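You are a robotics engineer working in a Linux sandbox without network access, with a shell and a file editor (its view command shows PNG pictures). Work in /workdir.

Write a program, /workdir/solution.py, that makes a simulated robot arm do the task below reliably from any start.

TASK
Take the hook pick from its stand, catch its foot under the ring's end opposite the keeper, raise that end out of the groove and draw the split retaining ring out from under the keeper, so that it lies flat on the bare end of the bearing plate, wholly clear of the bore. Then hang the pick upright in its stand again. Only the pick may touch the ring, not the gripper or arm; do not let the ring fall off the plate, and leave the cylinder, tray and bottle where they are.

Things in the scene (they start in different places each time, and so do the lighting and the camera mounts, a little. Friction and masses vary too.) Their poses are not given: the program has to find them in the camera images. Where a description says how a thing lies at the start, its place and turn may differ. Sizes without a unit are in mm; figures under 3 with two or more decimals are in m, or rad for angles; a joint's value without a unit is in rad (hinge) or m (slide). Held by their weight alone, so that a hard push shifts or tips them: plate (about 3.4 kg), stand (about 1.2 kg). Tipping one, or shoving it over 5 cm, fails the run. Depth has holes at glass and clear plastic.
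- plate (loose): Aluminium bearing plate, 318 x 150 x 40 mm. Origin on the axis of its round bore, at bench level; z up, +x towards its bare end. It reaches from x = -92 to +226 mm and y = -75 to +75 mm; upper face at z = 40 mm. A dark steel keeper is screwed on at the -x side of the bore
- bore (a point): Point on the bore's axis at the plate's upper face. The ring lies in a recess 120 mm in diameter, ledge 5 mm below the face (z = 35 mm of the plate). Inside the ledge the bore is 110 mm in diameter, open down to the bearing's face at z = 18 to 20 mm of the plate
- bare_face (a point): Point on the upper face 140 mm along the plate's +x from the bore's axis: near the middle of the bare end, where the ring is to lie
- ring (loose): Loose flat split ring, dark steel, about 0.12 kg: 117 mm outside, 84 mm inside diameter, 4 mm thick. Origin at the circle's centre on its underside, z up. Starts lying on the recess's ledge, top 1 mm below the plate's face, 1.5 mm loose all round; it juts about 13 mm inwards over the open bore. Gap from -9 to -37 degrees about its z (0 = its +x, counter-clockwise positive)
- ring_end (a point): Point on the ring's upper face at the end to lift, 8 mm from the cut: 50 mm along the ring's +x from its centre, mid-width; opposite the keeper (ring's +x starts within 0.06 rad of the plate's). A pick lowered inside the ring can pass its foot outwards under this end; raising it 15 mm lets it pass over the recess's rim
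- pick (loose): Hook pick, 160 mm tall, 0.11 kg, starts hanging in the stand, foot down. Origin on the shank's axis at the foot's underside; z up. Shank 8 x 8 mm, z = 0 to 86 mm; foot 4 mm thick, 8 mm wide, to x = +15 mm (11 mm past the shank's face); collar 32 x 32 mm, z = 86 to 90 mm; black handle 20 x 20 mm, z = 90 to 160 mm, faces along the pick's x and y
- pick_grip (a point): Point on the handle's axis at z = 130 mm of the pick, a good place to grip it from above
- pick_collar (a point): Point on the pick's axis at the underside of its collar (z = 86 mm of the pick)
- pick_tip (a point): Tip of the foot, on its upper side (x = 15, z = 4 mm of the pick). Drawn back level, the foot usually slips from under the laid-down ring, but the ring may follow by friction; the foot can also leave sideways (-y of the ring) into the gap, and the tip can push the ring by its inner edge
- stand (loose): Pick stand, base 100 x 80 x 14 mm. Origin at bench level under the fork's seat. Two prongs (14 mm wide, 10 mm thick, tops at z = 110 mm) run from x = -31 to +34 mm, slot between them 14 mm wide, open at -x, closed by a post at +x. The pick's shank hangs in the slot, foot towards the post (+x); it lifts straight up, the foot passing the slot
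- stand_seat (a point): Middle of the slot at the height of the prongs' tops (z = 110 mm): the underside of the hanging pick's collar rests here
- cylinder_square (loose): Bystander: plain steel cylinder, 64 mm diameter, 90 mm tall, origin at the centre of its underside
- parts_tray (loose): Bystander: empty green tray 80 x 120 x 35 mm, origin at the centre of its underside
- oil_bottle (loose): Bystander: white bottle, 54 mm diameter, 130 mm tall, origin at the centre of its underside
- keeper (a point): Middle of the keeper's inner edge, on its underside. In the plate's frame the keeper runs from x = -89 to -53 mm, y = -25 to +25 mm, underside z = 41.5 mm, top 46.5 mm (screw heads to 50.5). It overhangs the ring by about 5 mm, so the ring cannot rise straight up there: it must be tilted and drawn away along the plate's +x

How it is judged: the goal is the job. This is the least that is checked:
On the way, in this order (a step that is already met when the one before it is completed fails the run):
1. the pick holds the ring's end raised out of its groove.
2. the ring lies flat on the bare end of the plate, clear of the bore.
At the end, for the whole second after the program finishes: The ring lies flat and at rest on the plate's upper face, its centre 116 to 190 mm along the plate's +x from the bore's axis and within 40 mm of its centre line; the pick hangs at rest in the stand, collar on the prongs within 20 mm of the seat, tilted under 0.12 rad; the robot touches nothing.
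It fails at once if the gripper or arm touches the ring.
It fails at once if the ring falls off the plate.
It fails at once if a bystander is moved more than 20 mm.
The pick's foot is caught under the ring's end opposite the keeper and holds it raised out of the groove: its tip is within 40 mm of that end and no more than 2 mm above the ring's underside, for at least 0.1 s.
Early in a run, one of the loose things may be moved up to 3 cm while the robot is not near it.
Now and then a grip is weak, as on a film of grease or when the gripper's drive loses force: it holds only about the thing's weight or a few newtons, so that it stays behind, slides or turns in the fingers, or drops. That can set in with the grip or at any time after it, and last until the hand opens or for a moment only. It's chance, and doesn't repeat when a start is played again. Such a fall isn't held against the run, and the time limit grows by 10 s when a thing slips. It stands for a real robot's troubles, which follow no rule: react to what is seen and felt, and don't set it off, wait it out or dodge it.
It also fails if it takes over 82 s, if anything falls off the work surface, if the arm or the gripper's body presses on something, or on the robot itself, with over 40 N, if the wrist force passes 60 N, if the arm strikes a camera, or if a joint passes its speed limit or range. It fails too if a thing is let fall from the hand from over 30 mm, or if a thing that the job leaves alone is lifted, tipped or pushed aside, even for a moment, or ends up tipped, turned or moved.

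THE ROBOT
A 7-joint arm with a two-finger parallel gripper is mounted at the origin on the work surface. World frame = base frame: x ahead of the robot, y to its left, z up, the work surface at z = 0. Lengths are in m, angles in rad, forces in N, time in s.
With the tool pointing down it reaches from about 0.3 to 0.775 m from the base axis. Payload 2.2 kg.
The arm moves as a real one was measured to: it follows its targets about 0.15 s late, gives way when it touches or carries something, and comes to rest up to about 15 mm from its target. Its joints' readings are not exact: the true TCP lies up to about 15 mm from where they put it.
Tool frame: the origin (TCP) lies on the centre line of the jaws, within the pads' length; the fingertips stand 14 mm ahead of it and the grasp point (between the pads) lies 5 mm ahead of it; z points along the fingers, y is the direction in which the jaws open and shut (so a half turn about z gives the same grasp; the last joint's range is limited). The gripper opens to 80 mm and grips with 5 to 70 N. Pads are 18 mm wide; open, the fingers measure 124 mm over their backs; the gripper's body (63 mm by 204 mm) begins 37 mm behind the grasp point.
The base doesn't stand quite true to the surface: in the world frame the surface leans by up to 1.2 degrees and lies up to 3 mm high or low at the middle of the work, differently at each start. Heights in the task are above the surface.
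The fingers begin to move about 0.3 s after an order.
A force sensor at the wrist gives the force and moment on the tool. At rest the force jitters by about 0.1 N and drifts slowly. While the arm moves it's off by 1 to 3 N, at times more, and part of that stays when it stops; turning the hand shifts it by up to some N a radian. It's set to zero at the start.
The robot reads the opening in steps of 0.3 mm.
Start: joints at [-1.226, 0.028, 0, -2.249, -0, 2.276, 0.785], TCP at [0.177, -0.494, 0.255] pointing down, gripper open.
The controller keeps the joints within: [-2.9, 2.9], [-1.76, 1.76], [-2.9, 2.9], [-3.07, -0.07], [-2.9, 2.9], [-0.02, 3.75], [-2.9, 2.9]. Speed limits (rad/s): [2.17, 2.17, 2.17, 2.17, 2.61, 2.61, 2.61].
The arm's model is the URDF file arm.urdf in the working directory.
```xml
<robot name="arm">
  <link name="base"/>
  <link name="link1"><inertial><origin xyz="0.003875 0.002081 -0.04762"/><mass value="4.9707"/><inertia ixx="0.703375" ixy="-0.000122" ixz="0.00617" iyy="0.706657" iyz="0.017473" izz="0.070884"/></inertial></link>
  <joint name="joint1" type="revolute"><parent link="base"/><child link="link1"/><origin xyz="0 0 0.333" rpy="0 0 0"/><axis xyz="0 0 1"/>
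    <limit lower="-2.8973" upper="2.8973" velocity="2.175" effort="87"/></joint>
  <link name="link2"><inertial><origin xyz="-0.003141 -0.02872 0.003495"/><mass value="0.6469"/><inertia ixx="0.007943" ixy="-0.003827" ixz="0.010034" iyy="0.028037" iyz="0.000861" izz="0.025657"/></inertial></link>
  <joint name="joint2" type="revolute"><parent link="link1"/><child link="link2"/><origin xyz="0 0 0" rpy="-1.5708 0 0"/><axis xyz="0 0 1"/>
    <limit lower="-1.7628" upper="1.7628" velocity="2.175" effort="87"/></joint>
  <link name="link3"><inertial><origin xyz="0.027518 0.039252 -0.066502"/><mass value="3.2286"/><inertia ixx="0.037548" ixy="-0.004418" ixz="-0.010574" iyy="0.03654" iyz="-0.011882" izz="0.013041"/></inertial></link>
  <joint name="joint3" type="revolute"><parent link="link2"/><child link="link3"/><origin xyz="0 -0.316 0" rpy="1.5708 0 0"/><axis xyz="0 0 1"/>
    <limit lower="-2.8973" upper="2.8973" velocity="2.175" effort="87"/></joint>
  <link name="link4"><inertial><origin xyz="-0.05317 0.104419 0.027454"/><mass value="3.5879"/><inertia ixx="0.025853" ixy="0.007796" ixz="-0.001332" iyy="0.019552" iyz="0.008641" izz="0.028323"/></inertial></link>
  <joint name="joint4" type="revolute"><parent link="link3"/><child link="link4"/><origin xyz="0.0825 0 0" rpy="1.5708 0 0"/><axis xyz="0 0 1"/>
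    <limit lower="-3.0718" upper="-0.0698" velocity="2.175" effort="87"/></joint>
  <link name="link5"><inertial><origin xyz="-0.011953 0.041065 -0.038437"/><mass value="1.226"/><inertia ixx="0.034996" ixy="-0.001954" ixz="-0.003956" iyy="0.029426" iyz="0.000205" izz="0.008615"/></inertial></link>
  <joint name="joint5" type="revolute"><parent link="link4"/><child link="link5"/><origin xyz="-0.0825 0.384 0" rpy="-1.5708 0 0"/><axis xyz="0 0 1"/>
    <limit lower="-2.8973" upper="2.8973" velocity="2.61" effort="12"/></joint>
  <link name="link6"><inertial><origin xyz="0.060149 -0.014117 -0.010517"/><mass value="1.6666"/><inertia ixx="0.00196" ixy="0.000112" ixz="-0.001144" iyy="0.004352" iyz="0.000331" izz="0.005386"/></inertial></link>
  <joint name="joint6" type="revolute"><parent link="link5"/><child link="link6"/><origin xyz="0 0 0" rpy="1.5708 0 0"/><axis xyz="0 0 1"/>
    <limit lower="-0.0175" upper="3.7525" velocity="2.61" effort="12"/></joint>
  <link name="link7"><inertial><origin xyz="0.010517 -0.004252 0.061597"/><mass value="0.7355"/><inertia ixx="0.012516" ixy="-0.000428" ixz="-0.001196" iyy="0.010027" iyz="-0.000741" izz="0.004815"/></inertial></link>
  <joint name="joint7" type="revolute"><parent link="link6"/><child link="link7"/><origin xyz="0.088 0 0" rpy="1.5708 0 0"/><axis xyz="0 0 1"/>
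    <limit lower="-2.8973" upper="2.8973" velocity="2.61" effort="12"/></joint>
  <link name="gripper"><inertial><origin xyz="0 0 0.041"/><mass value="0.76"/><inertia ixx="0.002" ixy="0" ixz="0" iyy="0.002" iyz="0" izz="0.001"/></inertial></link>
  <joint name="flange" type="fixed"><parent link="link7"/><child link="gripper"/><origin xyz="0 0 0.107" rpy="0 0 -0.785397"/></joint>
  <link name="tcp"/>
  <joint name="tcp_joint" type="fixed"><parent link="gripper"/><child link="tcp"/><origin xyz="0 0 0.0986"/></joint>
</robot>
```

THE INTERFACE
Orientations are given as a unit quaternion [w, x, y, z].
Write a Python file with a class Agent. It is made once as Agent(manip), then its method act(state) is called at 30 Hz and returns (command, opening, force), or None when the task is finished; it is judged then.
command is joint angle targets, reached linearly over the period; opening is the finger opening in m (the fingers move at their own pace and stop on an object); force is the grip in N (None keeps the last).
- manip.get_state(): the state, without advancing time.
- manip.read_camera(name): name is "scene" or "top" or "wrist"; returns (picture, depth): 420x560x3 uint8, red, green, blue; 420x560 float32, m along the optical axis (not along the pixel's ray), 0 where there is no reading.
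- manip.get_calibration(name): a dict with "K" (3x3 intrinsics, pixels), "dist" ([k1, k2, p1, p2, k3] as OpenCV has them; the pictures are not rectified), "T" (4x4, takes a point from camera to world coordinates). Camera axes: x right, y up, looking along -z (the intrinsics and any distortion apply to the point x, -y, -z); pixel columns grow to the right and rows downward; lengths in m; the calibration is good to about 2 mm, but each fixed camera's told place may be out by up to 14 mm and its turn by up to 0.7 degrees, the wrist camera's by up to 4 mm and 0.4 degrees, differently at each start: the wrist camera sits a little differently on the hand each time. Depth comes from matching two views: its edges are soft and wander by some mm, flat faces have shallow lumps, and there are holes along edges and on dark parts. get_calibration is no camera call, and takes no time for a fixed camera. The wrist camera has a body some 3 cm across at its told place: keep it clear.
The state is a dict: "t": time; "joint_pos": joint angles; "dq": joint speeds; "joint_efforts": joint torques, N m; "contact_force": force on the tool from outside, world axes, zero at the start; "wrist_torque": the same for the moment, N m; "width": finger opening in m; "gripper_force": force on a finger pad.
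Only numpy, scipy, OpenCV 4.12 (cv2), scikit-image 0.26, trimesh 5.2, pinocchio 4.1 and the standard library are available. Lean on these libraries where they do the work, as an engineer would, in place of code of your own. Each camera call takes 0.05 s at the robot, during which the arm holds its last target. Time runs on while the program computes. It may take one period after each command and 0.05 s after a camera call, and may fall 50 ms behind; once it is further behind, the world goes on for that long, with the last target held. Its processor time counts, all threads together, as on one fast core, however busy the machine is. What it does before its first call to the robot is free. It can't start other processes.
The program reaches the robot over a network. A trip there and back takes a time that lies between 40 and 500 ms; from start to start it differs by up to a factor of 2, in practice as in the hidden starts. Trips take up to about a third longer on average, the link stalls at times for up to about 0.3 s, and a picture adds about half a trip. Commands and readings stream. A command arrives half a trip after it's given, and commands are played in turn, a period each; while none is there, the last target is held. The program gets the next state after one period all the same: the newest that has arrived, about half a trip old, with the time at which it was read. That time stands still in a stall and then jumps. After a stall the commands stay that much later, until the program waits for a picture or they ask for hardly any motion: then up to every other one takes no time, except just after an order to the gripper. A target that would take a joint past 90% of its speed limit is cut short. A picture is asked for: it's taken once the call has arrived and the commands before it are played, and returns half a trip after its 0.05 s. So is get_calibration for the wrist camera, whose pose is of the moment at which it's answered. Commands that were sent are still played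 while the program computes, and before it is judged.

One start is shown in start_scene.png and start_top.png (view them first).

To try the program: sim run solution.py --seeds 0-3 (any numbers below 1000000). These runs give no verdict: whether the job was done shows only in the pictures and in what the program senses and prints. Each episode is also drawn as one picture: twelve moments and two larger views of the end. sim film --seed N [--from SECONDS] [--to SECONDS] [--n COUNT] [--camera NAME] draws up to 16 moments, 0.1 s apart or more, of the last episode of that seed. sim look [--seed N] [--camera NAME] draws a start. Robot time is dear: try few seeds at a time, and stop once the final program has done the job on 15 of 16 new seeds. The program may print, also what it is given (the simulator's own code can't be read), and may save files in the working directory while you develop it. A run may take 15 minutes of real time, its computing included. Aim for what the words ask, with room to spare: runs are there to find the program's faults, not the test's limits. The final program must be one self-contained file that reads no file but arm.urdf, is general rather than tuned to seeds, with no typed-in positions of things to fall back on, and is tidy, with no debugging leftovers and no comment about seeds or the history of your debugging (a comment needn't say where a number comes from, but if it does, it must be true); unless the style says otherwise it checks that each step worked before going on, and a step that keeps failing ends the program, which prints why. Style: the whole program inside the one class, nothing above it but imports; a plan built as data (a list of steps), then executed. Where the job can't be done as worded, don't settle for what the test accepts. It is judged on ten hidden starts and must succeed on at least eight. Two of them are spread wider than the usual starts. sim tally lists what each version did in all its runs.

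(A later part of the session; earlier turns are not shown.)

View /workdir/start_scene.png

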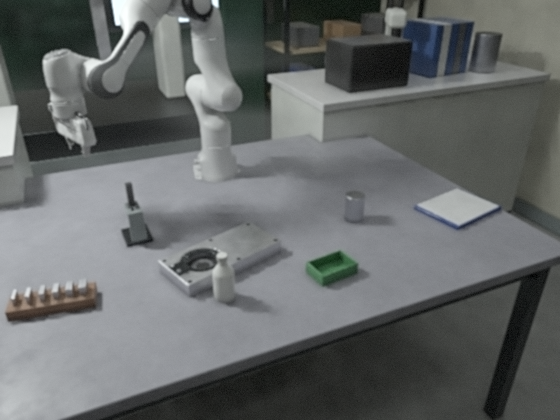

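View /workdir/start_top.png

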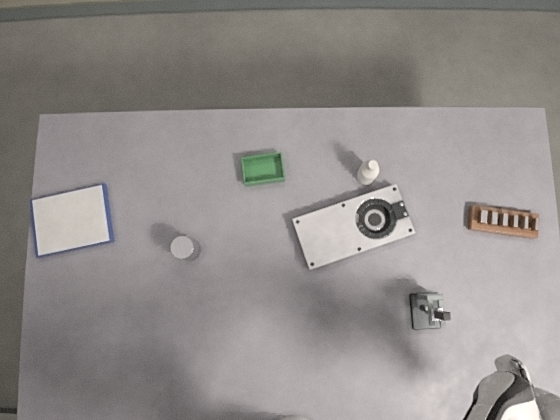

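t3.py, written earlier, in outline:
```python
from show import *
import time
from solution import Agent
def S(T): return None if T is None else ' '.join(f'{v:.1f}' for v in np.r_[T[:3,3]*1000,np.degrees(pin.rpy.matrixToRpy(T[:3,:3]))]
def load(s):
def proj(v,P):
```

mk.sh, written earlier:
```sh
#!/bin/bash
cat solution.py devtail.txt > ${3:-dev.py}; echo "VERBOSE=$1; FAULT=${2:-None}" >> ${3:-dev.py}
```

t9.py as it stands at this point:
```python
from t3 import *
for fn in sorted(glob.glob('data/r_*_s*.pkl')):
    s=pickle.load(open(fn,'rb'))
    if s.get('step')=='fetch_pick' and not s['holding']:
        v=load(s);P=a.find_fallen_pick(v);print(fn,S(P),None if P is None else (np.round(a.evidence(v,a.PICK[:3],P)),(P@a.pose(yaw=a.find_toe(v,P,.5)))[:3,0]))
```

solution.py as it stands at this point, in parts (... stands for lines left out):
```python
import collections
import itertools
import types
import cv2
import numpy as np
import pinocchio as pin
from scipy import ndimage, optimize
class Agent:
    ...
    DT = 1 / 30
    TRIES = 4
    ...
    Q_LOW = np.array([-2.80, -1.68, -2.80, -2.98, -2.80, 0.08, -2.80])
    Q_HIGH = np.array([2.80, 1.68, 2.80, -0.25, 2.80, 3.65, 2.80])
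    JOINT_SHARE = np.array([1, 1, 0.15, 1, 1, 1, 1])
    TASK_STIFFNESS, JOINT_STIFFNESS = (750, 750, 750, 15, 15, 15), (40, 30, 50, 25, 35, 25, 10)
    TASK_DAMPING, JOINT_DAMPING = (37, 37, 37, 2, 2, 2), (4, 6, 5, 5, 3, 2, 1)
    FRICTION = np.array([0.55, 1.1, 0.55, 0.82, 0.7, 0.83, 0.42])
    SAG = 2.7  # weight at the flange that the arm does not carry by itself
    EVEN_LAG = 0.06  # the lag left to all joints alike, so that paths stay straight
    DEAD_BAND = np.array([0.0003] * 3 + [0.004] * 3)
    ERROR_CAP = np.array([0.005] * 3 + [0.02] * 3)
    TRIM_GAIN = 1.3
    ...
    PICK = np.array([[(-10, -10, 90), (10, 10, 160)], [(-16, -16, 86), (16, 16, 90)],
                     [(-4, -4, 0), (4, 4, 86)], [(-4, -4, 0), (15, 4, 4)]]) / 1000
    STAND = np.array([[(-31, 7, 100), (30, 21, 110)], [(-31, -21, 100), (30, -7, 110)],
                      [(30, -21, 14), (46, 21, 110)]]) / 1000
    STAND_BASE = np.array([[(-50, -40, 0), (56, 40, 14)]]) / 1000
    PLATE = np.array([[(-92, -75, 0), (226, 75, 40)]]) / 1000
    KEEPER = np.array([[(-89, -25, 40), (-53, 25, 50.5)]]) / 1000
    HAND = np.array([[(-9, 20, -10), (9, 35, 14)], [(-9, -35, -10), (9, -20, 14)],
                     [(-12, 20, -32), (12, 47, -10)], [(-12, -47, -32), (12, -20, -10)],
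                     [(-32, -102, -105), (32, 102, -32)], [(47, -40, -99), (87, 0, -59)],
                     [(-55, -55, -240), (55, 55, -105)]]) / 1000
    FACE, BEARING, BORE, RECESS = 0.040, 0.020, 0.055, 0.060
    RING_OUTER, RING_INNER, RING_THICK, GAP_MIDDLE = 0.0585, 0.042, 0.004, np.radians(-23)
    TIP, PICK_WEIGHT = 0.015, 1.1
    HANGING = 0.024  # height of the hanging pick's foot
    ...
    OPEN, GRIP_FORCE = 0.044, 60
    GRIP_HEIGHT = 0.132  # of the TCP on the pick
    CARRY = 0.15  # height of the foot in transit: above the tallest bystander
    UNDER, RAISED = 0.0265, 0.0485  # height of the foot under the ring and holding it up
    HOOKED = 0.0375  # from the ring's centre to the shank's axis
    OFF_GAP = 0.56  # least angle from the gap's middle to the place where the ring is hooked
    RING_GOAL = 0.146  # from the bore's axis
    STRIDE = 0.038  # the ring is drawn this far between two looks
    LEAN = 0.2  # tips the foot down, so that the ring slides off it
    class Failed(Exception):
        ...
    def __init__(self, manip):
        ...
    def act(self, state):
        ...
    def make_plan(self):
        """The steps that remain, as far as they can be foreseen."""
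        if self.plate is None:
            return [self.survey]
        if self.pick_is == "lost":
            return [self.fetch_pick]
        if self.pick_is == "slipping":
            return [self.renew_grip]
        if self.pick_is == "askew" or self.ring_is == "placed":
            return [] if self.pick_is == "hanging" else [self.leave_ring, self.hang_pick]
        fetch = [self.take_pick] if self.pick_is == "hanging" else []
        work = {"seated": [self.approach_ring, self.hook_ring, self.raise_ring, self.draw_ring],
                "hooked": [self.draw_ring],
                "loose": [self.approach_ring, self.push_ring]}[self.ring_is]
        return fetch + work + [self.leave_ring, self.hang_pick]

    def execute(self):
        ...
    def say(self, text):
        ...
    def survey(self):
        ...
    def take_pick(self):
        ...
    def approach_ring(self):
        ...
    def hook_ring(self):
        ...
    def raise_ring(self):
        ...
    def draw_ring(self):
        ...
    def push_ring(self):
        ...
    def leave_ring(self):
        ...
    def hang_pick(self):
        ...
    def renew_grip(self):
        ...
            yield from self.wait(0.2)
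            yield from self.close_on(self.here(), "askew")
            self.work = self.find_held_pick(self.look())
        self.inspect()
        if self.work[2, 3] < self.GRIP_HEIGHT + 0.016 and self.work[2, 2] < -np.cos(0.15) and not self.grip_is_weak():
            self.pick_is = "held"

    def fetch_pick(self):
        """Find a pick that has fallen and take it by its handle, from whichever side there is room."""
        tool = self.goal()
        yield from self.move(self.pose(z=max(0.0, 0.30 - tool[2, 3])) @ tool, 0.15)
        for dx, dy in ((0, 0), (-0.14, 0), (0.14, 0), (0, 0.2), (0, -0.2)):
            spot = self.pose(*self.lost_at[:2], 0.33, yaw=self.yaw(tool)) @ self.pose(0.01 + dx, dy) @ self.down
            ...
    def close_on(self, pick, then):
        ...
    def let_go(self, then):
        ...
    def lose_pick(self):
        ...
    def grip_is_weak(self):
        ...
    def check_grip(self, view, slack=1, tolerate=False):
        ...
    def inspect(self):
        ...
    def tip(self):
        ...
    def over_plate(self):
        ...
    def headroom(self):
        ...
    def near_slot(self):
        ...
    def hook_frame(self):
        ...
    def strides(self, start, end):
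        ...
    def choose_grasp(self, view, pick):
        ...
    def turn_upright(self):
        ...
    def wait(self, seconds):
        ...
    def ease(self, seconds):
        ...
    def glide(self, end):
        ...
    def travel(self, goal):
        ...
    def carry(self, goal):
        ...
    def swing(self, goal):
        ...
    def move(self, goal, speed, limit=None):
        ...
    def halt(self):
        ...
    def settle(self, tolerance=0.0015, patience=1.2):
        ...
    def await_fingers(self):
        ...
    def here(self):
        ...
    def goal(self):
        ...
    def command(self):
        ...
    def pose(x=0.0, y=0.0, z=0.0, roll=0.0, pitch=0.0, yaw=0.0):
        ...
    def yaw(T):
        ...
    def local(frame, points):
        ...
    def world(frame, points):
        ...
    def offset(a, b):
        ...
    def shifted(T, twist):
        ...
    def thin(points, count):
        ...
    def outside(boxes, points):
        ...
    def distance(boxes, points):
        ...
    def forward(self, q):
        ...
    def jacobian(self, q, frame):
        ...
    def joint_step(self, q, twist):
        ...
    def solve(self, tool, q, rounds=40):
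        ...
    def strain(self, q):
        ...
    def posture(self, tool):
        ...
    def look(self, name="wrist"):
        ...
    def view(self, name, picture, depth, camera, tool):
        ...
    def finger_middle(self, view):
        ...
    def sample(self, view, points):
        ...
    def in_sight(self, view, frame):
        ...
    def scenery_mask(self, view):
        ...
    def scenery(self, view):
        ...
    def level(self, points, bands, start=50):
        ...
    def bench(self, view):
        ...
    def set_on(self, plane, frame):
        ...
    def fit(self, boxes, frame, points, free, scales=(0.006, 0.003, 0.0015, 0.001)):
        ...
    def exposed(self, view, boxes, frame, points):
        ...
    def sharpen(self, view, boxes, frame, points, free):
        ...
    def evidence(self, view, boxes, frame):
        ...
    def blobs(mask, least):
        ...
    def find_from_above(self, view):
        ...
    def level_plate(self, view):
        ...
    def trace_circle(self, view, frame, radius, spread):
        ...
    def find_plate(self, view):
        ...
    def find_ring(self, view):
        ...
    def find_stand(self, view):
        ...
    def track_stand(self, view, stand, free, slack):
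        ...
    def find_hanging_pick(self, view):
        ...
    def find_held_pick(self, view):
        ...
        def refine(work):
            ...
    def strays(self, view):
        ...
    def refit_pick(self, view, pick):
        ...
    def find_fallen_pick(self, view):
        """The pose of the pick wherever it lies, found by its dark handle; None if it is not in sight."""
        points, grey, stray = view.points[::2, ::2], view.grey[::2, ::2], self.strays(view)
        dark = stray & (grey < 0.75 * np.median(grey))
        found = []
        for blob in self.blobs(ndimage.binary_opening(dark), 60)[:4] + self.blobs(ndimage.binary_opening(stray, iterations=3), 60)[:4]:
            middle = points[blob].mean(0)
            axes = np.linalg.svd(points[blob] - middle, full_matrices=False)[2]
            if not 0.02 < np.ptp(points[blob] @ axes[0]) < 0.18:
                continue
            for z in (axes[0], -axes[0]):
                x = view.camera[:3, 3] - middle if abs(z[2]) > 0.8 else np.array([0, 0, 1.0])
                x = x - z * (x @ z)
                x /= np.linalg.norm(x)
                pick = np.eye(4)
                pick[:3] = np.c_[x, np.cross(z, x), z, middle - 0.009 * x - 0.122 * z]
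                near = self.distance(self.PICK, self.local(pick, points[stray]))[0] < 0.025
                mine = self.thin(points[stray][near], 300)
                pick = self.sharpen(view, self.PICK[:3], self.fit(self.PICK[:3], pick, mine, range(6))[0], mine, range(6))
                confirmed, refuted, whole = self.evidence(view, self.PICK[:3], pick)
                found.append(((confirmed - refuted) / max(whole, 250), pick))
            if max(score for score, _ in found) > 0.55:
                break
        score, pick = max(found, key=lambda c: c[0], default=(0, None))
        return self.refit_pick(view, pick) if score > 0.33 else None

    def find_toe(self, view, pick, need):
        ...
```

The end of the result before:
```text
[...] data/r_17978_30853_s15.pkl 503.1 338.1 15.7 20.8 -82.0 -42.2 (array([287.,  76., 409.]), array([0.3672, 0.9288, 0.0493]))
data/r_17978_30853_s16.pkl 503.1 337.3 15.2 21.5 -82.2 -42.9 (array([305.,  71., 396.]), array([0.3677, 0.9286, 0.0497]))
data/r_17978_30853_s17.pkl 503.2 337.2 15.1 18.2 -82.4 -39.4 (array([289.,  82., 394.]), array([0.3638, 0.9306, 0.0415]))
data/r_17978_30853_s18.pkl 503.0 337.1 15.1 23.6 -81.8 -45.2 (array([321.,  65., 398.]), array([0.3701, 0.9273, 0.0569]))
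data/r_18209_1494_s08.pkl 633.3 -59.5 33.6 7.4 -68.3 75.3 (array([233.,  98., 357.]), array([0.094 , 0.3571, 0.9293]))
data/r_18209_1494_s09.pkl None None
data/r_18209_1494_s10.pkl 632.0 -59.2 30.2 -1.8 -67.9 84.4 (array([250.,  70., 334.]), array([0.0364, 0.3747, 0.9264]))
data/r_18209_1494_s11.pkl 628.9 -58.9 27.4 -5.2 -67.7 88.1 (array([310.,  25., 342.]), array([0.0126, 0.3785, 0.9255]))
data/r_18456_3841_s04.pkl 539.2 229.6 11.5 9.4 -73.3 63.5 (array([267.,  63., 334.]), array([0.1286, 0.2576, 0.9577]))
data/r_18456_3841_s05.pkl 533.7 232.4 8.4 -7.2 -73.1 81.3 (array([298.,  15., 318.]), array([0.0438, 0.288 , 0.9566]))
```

```bash
cd /workdir; python3 - <<'E'
s=open('solution.py').read()
a='''        return self.refit_pick(view, pick) if score > 0.33 else None
'''
assert a in s
s=s.replace(a,'''        if score < 0.33:
            return None
        # From afar its roll is hard to see, but a lying pick rests on a flat of its collar.
        pick = self.refit_pick(view, pick)
        roll = (np.arctan2(pick[2, 1], pick[2, 0]) + np.pi / 4) % (np.pi / 2) - np.pi / 4
        return pick @ self.pose(yaw=roll) if abs(pick[2, 2]) < 0.7 else pick
''')
open('solution.py','w').write(s)
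E
cat > t9.py <<'E'
from t3 import *
for fn in sorted(glob.glob('data/r_*_s*.pkl')):
    s=pickle.load(open(fn,'rb'))
    if s.get('step')=='fetch_pick' and not s['holding'] and s['tool'][2,3]>.3:
        v=load(s);P=a.find_fallen_pick(v);t=time.time()
        if P is None: continue
        try:g=S(a.choose_grasp(v,P))
        except Exception as e:g=e
        print(fn,S(P),P[2,:2],g,round(time.time()-t,2))
E
python3 t9.py
./mk.sh 1 "('hook_ring',1.5,'soft',99)" d1.py; ./mk.sh 1 "('draw_ring',1.6,'soft',99)" d2.py; ./mk.sh 1 "('draw_ring',3.0,0.024,0.6)" d3.py
(sim run d1.py --seeds 20; sim run d2.py --seeds 21; sim run d3.py --seeds 22) | cut -c1-150
```

```text
data/r_16993_12300_s04.pkl 450.9 40.2 49.7 0.0 -85.8 86.7 [0.9974 0.    ] 3.5 0.0 121.5 180.0 45.0 0.0 0.2
data/r_17978_30853_s15.pkl 503.1 338.1 15.7 -0.0 -82.5 -21.2 [ 0.9915 -0.    ] there is no room to grip the fallen pick 0.74
data/r_17978_30853_s16.pkl 503.1 337.3 15.2 0.0 -82.7 -21.2 [ 0.992 -0.   ] there is no room to grip the fallen pick 0.79
data/r_17978_30853_s17.pkl 503.2 337.2 15.1 0.0 -82.7 -21.0 [ 0.992 -0.   ] there is no room to grip the fallen pick 0.72
data/r_17978_30853_s18.pkl 503.0 337.1 15.1 -0.0 -82.5 -21.3 [ 0.9915 -0.    ] there is no room to grip the fallen pick 0.76
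data/r_18209_1494_s08.pkl 633.3 -59.5 33.6 -0.0 -68.5 83.2 [0.9306 0.    ] 3.5 0.0 131.5 180.0 45.0 0.0 0.14
data/r_18209_1494_s10.pkl 632.0 -59.2 30.2 -0.0 -67.9 82.5 [0.9265 0.    ] 3.5 0.0 131.5 180.0 45.0 0.0 0.14
data/r_18456_3841_s04.pkl 539.2 229.6 11.5 0.0 -73.5 73.3 [ 0.9588 -0.    ] 3.5 0.0 131.5 180.0 45.0 0.0 0.14
seed 20: ran (45.15 s, 0.42 s of it while the program computed)
  peaks (forces smoothed over 0.04 s; joint_speed as a share of its limit): {'wrist_N': 5.79, 'joint_speed': 0.61}
  printed:
    tag 18974_6056
      0.0 s  survey
      0.2 s  take_pick
            [1] stand 566.1 352.1 5.6 -0.4 -2.1 -11.5 | pick 0.5 -0.8 23.7 0.0 0.0 -2.4 | ring 0.0 0.0 35.0 0.0 -0.0 0.0
            [2] stand 565.4 353.9 5.7 -0.3 -2.1 -10.9 | pick -0.2 -1.0 23.4 0.0 0.0 -2.1 | ring 0.0 0.0 35.0 0.0 -0.0 0.0
     10.9 s  approach_ring
            [4] seated ring 0.0 0.0 35.0 0.1 -0.1 2.0 | foot -3.9 2.3 85.5 1.3 -2.5 9.9 | work -1.9 0.8 131.7 -180.0 -0.3 0.0
            [5] seated ring -0.0 -0.0 35.0 -0.0 0.0 3.0 | foot 14.9 3.2 52.5 -0.0 0.0 11.2 | work -1.8 0.9 131.6 -180.0 -0.2 0.0
     16.5 s  hook_ring
       FAULT ('hook_ring', 1.5, 'soft', 99) 18.0333
     18.9 s  hook_ring failed: the grip has lost its force
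     18.9 s  renew_grip
            [9] hooked ring -0.0 -0.0 35.0 -0.0 0.0 2.0 | foot 35.8 4.9 18.2 -0.1 -3.4 12.6 | work -1.9 1.3 132.5 180.0 3.4 0.0
     21.4 s  draw_ring
            [10] hooked ring 37.7 0.1 42.3 0.5 -12.5 -0.1 | foot 72.6 3.8 47.2 -0.1 0.2 12.6 | work -2.2 1.2 132.5 180.0 3.2 0.0
            [11] hooked ring 73.9 -0.4 44.9 0.8 -8.9 -2.1 | foot 110.1 2.5 47.5 -0.1 0.1 12.7 | work -2.2 1.2 132.5 180.0 3.2 0.0
            [12] hooked ring 111.9 -1.1 46.2 0.7 -7.1 -3.1 | foot 147.5 1.0 47.4 -0.1 0.1 12.6 | work -2.5 1.3 132.6 180.0 3.1 0.0
            [13] hooked ring 152.4 -2.2 45.3 0.1 -5.4 -3.0 | foot 184.3 -1.1 47.1 -0.1 11.6 12.5 | work -2.5 1.3 132.5 180.0 3.1 0.0
     29.4 s  leave_ring
            [14] hooked ring 152.7 -2.1 45.5 0.2 -5.6 -2.0 | foot 184.4 -0.8 47.5 -0.1 11.4 12.5 | work -2.3 1.3 132.5 180.0 3.2 0.0
            [15] placed ring 152.6 -1.7 39.9 -0.1 0.0 -3.0 | foot 159.0 -6.4 44.9 -0.2 11.5 12.4 | work -2.4 1.3 132.6 180.0 3.2 0.0
            [16] placed ring 149.9 -1.8 40.0 -0.0 0.1 -1.0 | foot 153.8 -1.9 75.2 -0.0 -0.3 12.8 | work -2.4 1.3 132.6 180.0 3.1 0.0
     32.9 s  hang_pick
            [20] stand 565.8 353.0 4.9 -0.4 -2.1 -11.0 | pick 1.6 -0.4 23.4 0.0 -0.0 0.6 | ring 149.9 -1.8 40.0 -0.0 0.1 -1.0
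     43.7 s  done
seed 20 drawn, picture: /workdir/pics/film_27_20.png
1 run
seed 21: ran (50.13 s, 0.65 s of it while the program computed)
  peaks (forces smoothed over 0.04 s; joint_speed as a share of its limit): {'wrist_N': 4.19, 'joint_speed': 0.57}
  printed:
    tag 19106_7677
      0.0 s  survey
      0.2 s  take_pick
            [1] stand 514.5 238.1 9.0 -1.1 -0.3 9.2 | pick -3.3 -1.0 23.8 0.0 0.0 -1.5 | ring 0.0 0.0 35.0 0.0 -0.0 0.0
            [2] stand 513.9 239.9 10.1 -1.0 -0.3 10.1 | pick -3.7 -1.0 23.6 0.0 0.0 -0.6 | ring 0.0 0.0 35.0 0.0 -0.0 0.0
      8.4 s  take_pick failed: the pick has left the fingers
      8.9 s  fetch_pick
            [3] stand 516.2 236.6 8.7 -1.1 -0.3 9.6 | pick -3.2 -3.0 23.8 0.0 0.0 -0.5 | ring 0.0 0.0 35.0 0.0 -0.0 0.0
     11.0 s  take_pick
            [4] stand 515.2 238.3 9.0 -1.1 -0.3 9.6 | pick -3.5 -3.1 23.8 0.0 0.0 0.1 | ring 0.0 0.0 35.0 0.0 -0.0 0.0
            [5] stand 515.0 240.1 11.0 -1.0 -0.5 10.0 | pick -3.7 -2.7 23.5 -0.0 0.0 0.5 | ring 0.0 0.0 35.0 0.0 -0.0 0.0
     18.9 s  approach_ring
            [7] seated ring -0.0 0.0 35.1 -0.0 0.1 -1.0 | foot 18.6 0.4 85.4 0.4 -1.5 7.3 | work -1.9 0.2 133.9 -180.0 -0.4 0.0
            [8] seated ring -0.0 0.0 35.0 0.0 0.0 -2.0 | foot 15.5 0.5 54.4 -0.3 -0.2 8.6 | work -1.9 0.1 134.2 -180.0 -0.3 0.0
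     23.8 s  hook_ring
            [9] hooked ring 0.0 0.0 34.9 0.0 -0.1 -1.0 | foot 37.7 3.6 28.2 -0.2 0.1 7.4 | work -2.4 0.2 134.3 -180.0 -0.4 0.0
     26.0 s  raise_ring
            [10] hooked ring 1.0 1.3 45.2 1.7 -10.2 -0.3 | foot 36.5 5.2 48.9 -0.2 0.1 8.1 | work -2.5 0.2 134.3 -180.0 -0.4 0.0
     27.2 s  draw_ring
            [11] hooked ring 38.0 2.5 42.8 1.5 -12.8 -2.3 | foot 74.1 4.1 48.2 -0.2 0.1 8.4 | work -2.6 0.2 134.4 -180.0 -0.4 0.0
       FAULT ('draw_ring', 1.6, 'soft', 99) 28.8167
     29.9 s  draw_ring failed: the grip has lost its force
     29.9 s  renew_grip
            [15] hooked ring 71.6 -0.8 41.6 0.3 -3.2 -5.0 | foot 107.0 0.3 40.1 -0.0 0.5 8.5 | work -4.1 1.7 131.4 180.0 -0.7 0.0
     32.6 s  draw_ring
            [16] hooked ring 108.5 -1.9 46.4 0.4 -7.2 -3.0 | foot 144.9 -0.4 47.8 -0.2 0.2 8.7 | work -4.2 1.7 131.4 180.0 -0.7 0.0
            [17] hooked ring 152.4 -3.0 44.8 0.1 -4.9 -2.0 | foot 184.6 -1.2 46.5 -0.1 11.5 8.5 | work -4.4 1.8 131.3 180.0 -0.8 0.0
     36.0 s  leave_ring
            [18] hooked ring 152.5 -3.0 44.9 0.1 -4.7 -2.0 | foot 184.5 -1.3 46.6 -0.1 11.6 8.5 | work -4.5 1.8 131.3 180.0 -0.9 0.0
            [19] placed ring 152.8 -3.2 40.0 -0.0 0.2 -5.0 | foot 160.7 -5.7 44.9 -0.1 11.4 8.4 | work -4.6 1.8 131.3 180.0 -0.9 0.0
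            [20] placed ring 150.8 -3.5 40.0 -0.0 0.1 -5.0 | foot 153.0 -2.3 76.5 -0.2 -0.3 8.9 | work -4.5 1.8 131.4 180.0 -0.9 0.0
     38.9 s  hang_pick
            [25] stand 513.7 239.1 7.8 -1.1 -0.2 10.2 | pick 1.5 -0.9 23.6 -0.0 -0.0 1.3 | ring 150.8 -3.5 40.0 -0.0 0.1 -5.0
     48.7 s  done
seed 21 drawn, picture: /workdir/pics/film_28_21.png
1 run
seed 22: ran (35.22 s, 0.72 s of it while the program computed)
  peaks (forces smoothed over 0.04 s; joint_speed as a share of its limit): {'wrist_N': 10.04, 'joint_speed': 0.57}
  printed:
    tag 19297_9548
      0.0 s  survey
      0.3 s  take_pick
            [1] stand 392.5 -407.3 8.3 -1.7 -0.6 -22.7 | pick -4.4 -1.8 23.7 -0.0 -0.0 3.2 | ring 0.0 0.0 35.0 0.0 -0.0 0.0
            [2] stand 391.4 -404.8 8.1 -1.7 -0.6 -22.1 | pick -3.1 -1.6 23.8 0.0 -0.0 2.3 | ring 0.0 0.0 35.0 0.0 -0.0 0.0
      9.7 s  approach_ring
            [4] seated ring -0.0 0.0 35.0 0.0 0.3 3.0 | foot 3.3 9.8 89.8 0.1 -1.5 8.3 | work -0.7 0.3 130.1 -180.0 -0.3 0.0
            [5] seated ring 0.0 -0.0 35.0 -0.0 -0.0 3.0 | foot 14.8 3.5 52.7 0.1 -0.2 12.1 | work -0.4 0.2 130.1 -180.0 -0.2 0.0
     14.7 s  hook_ring
            [6] hooked ring -0.0 0.0 34.9 0.0 0.0 2.0 | foot 36.8 7.6 27.2 0.1 -0.1 12.4 | work -0.3 0.2 130.0 -180.0 -0.2 0.0
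     17.2 s  raise_ring
            [7] hooked ring 1.2 0.1 45.1 1.2 -10.0 3.7 | foot 35.9 7.0 48.6 -0.1 -0.0 11.4 | work -0.2 0.3 130.0 -180.0 -0.1 0.0
     18.8 s  draw_ring
            [8] hooked ring 39.9 1.2 42.7 1.6 -12.3 -3.3 | foot 76.0 5.2 47.8 0.1 -0.0 11.3 | work -0.1 0.3 130.0 -180.0 -0.1 0.0
            [9] hooked ring 75.5 1.3 45.0 1.5 -9.0 -5.2 | foot 111.7 3.7 47.7 0.2 0.1 11.4 | work -0.2 0.3 129.9 -180.0 -0.2 0.0
       FAULT ('draw_ring', 3.0, 0.024, 0.6) 22.15
     23.6 s  draw_ring failed: the pick has left the fingers
     23.6 s  fetch_pick
     31.8 s  fetch_pick failed: a pose is out of reach
     32.3 s  fetch_pick
     32.9 s  fetch_pick failed: a pose is out of reach
     33.3 s  fetch_pick
     33.5 s  fetch_pick failed: a pose is out of reach
     33.5 s  fetch_pick
     33.7 s  fetch_pick failed: a pose is out of reach
     33.7 s  giving up: this step keeps failing
seed 22 drawn, picture: /workdir/pics/film_29_22.png
1 run
```

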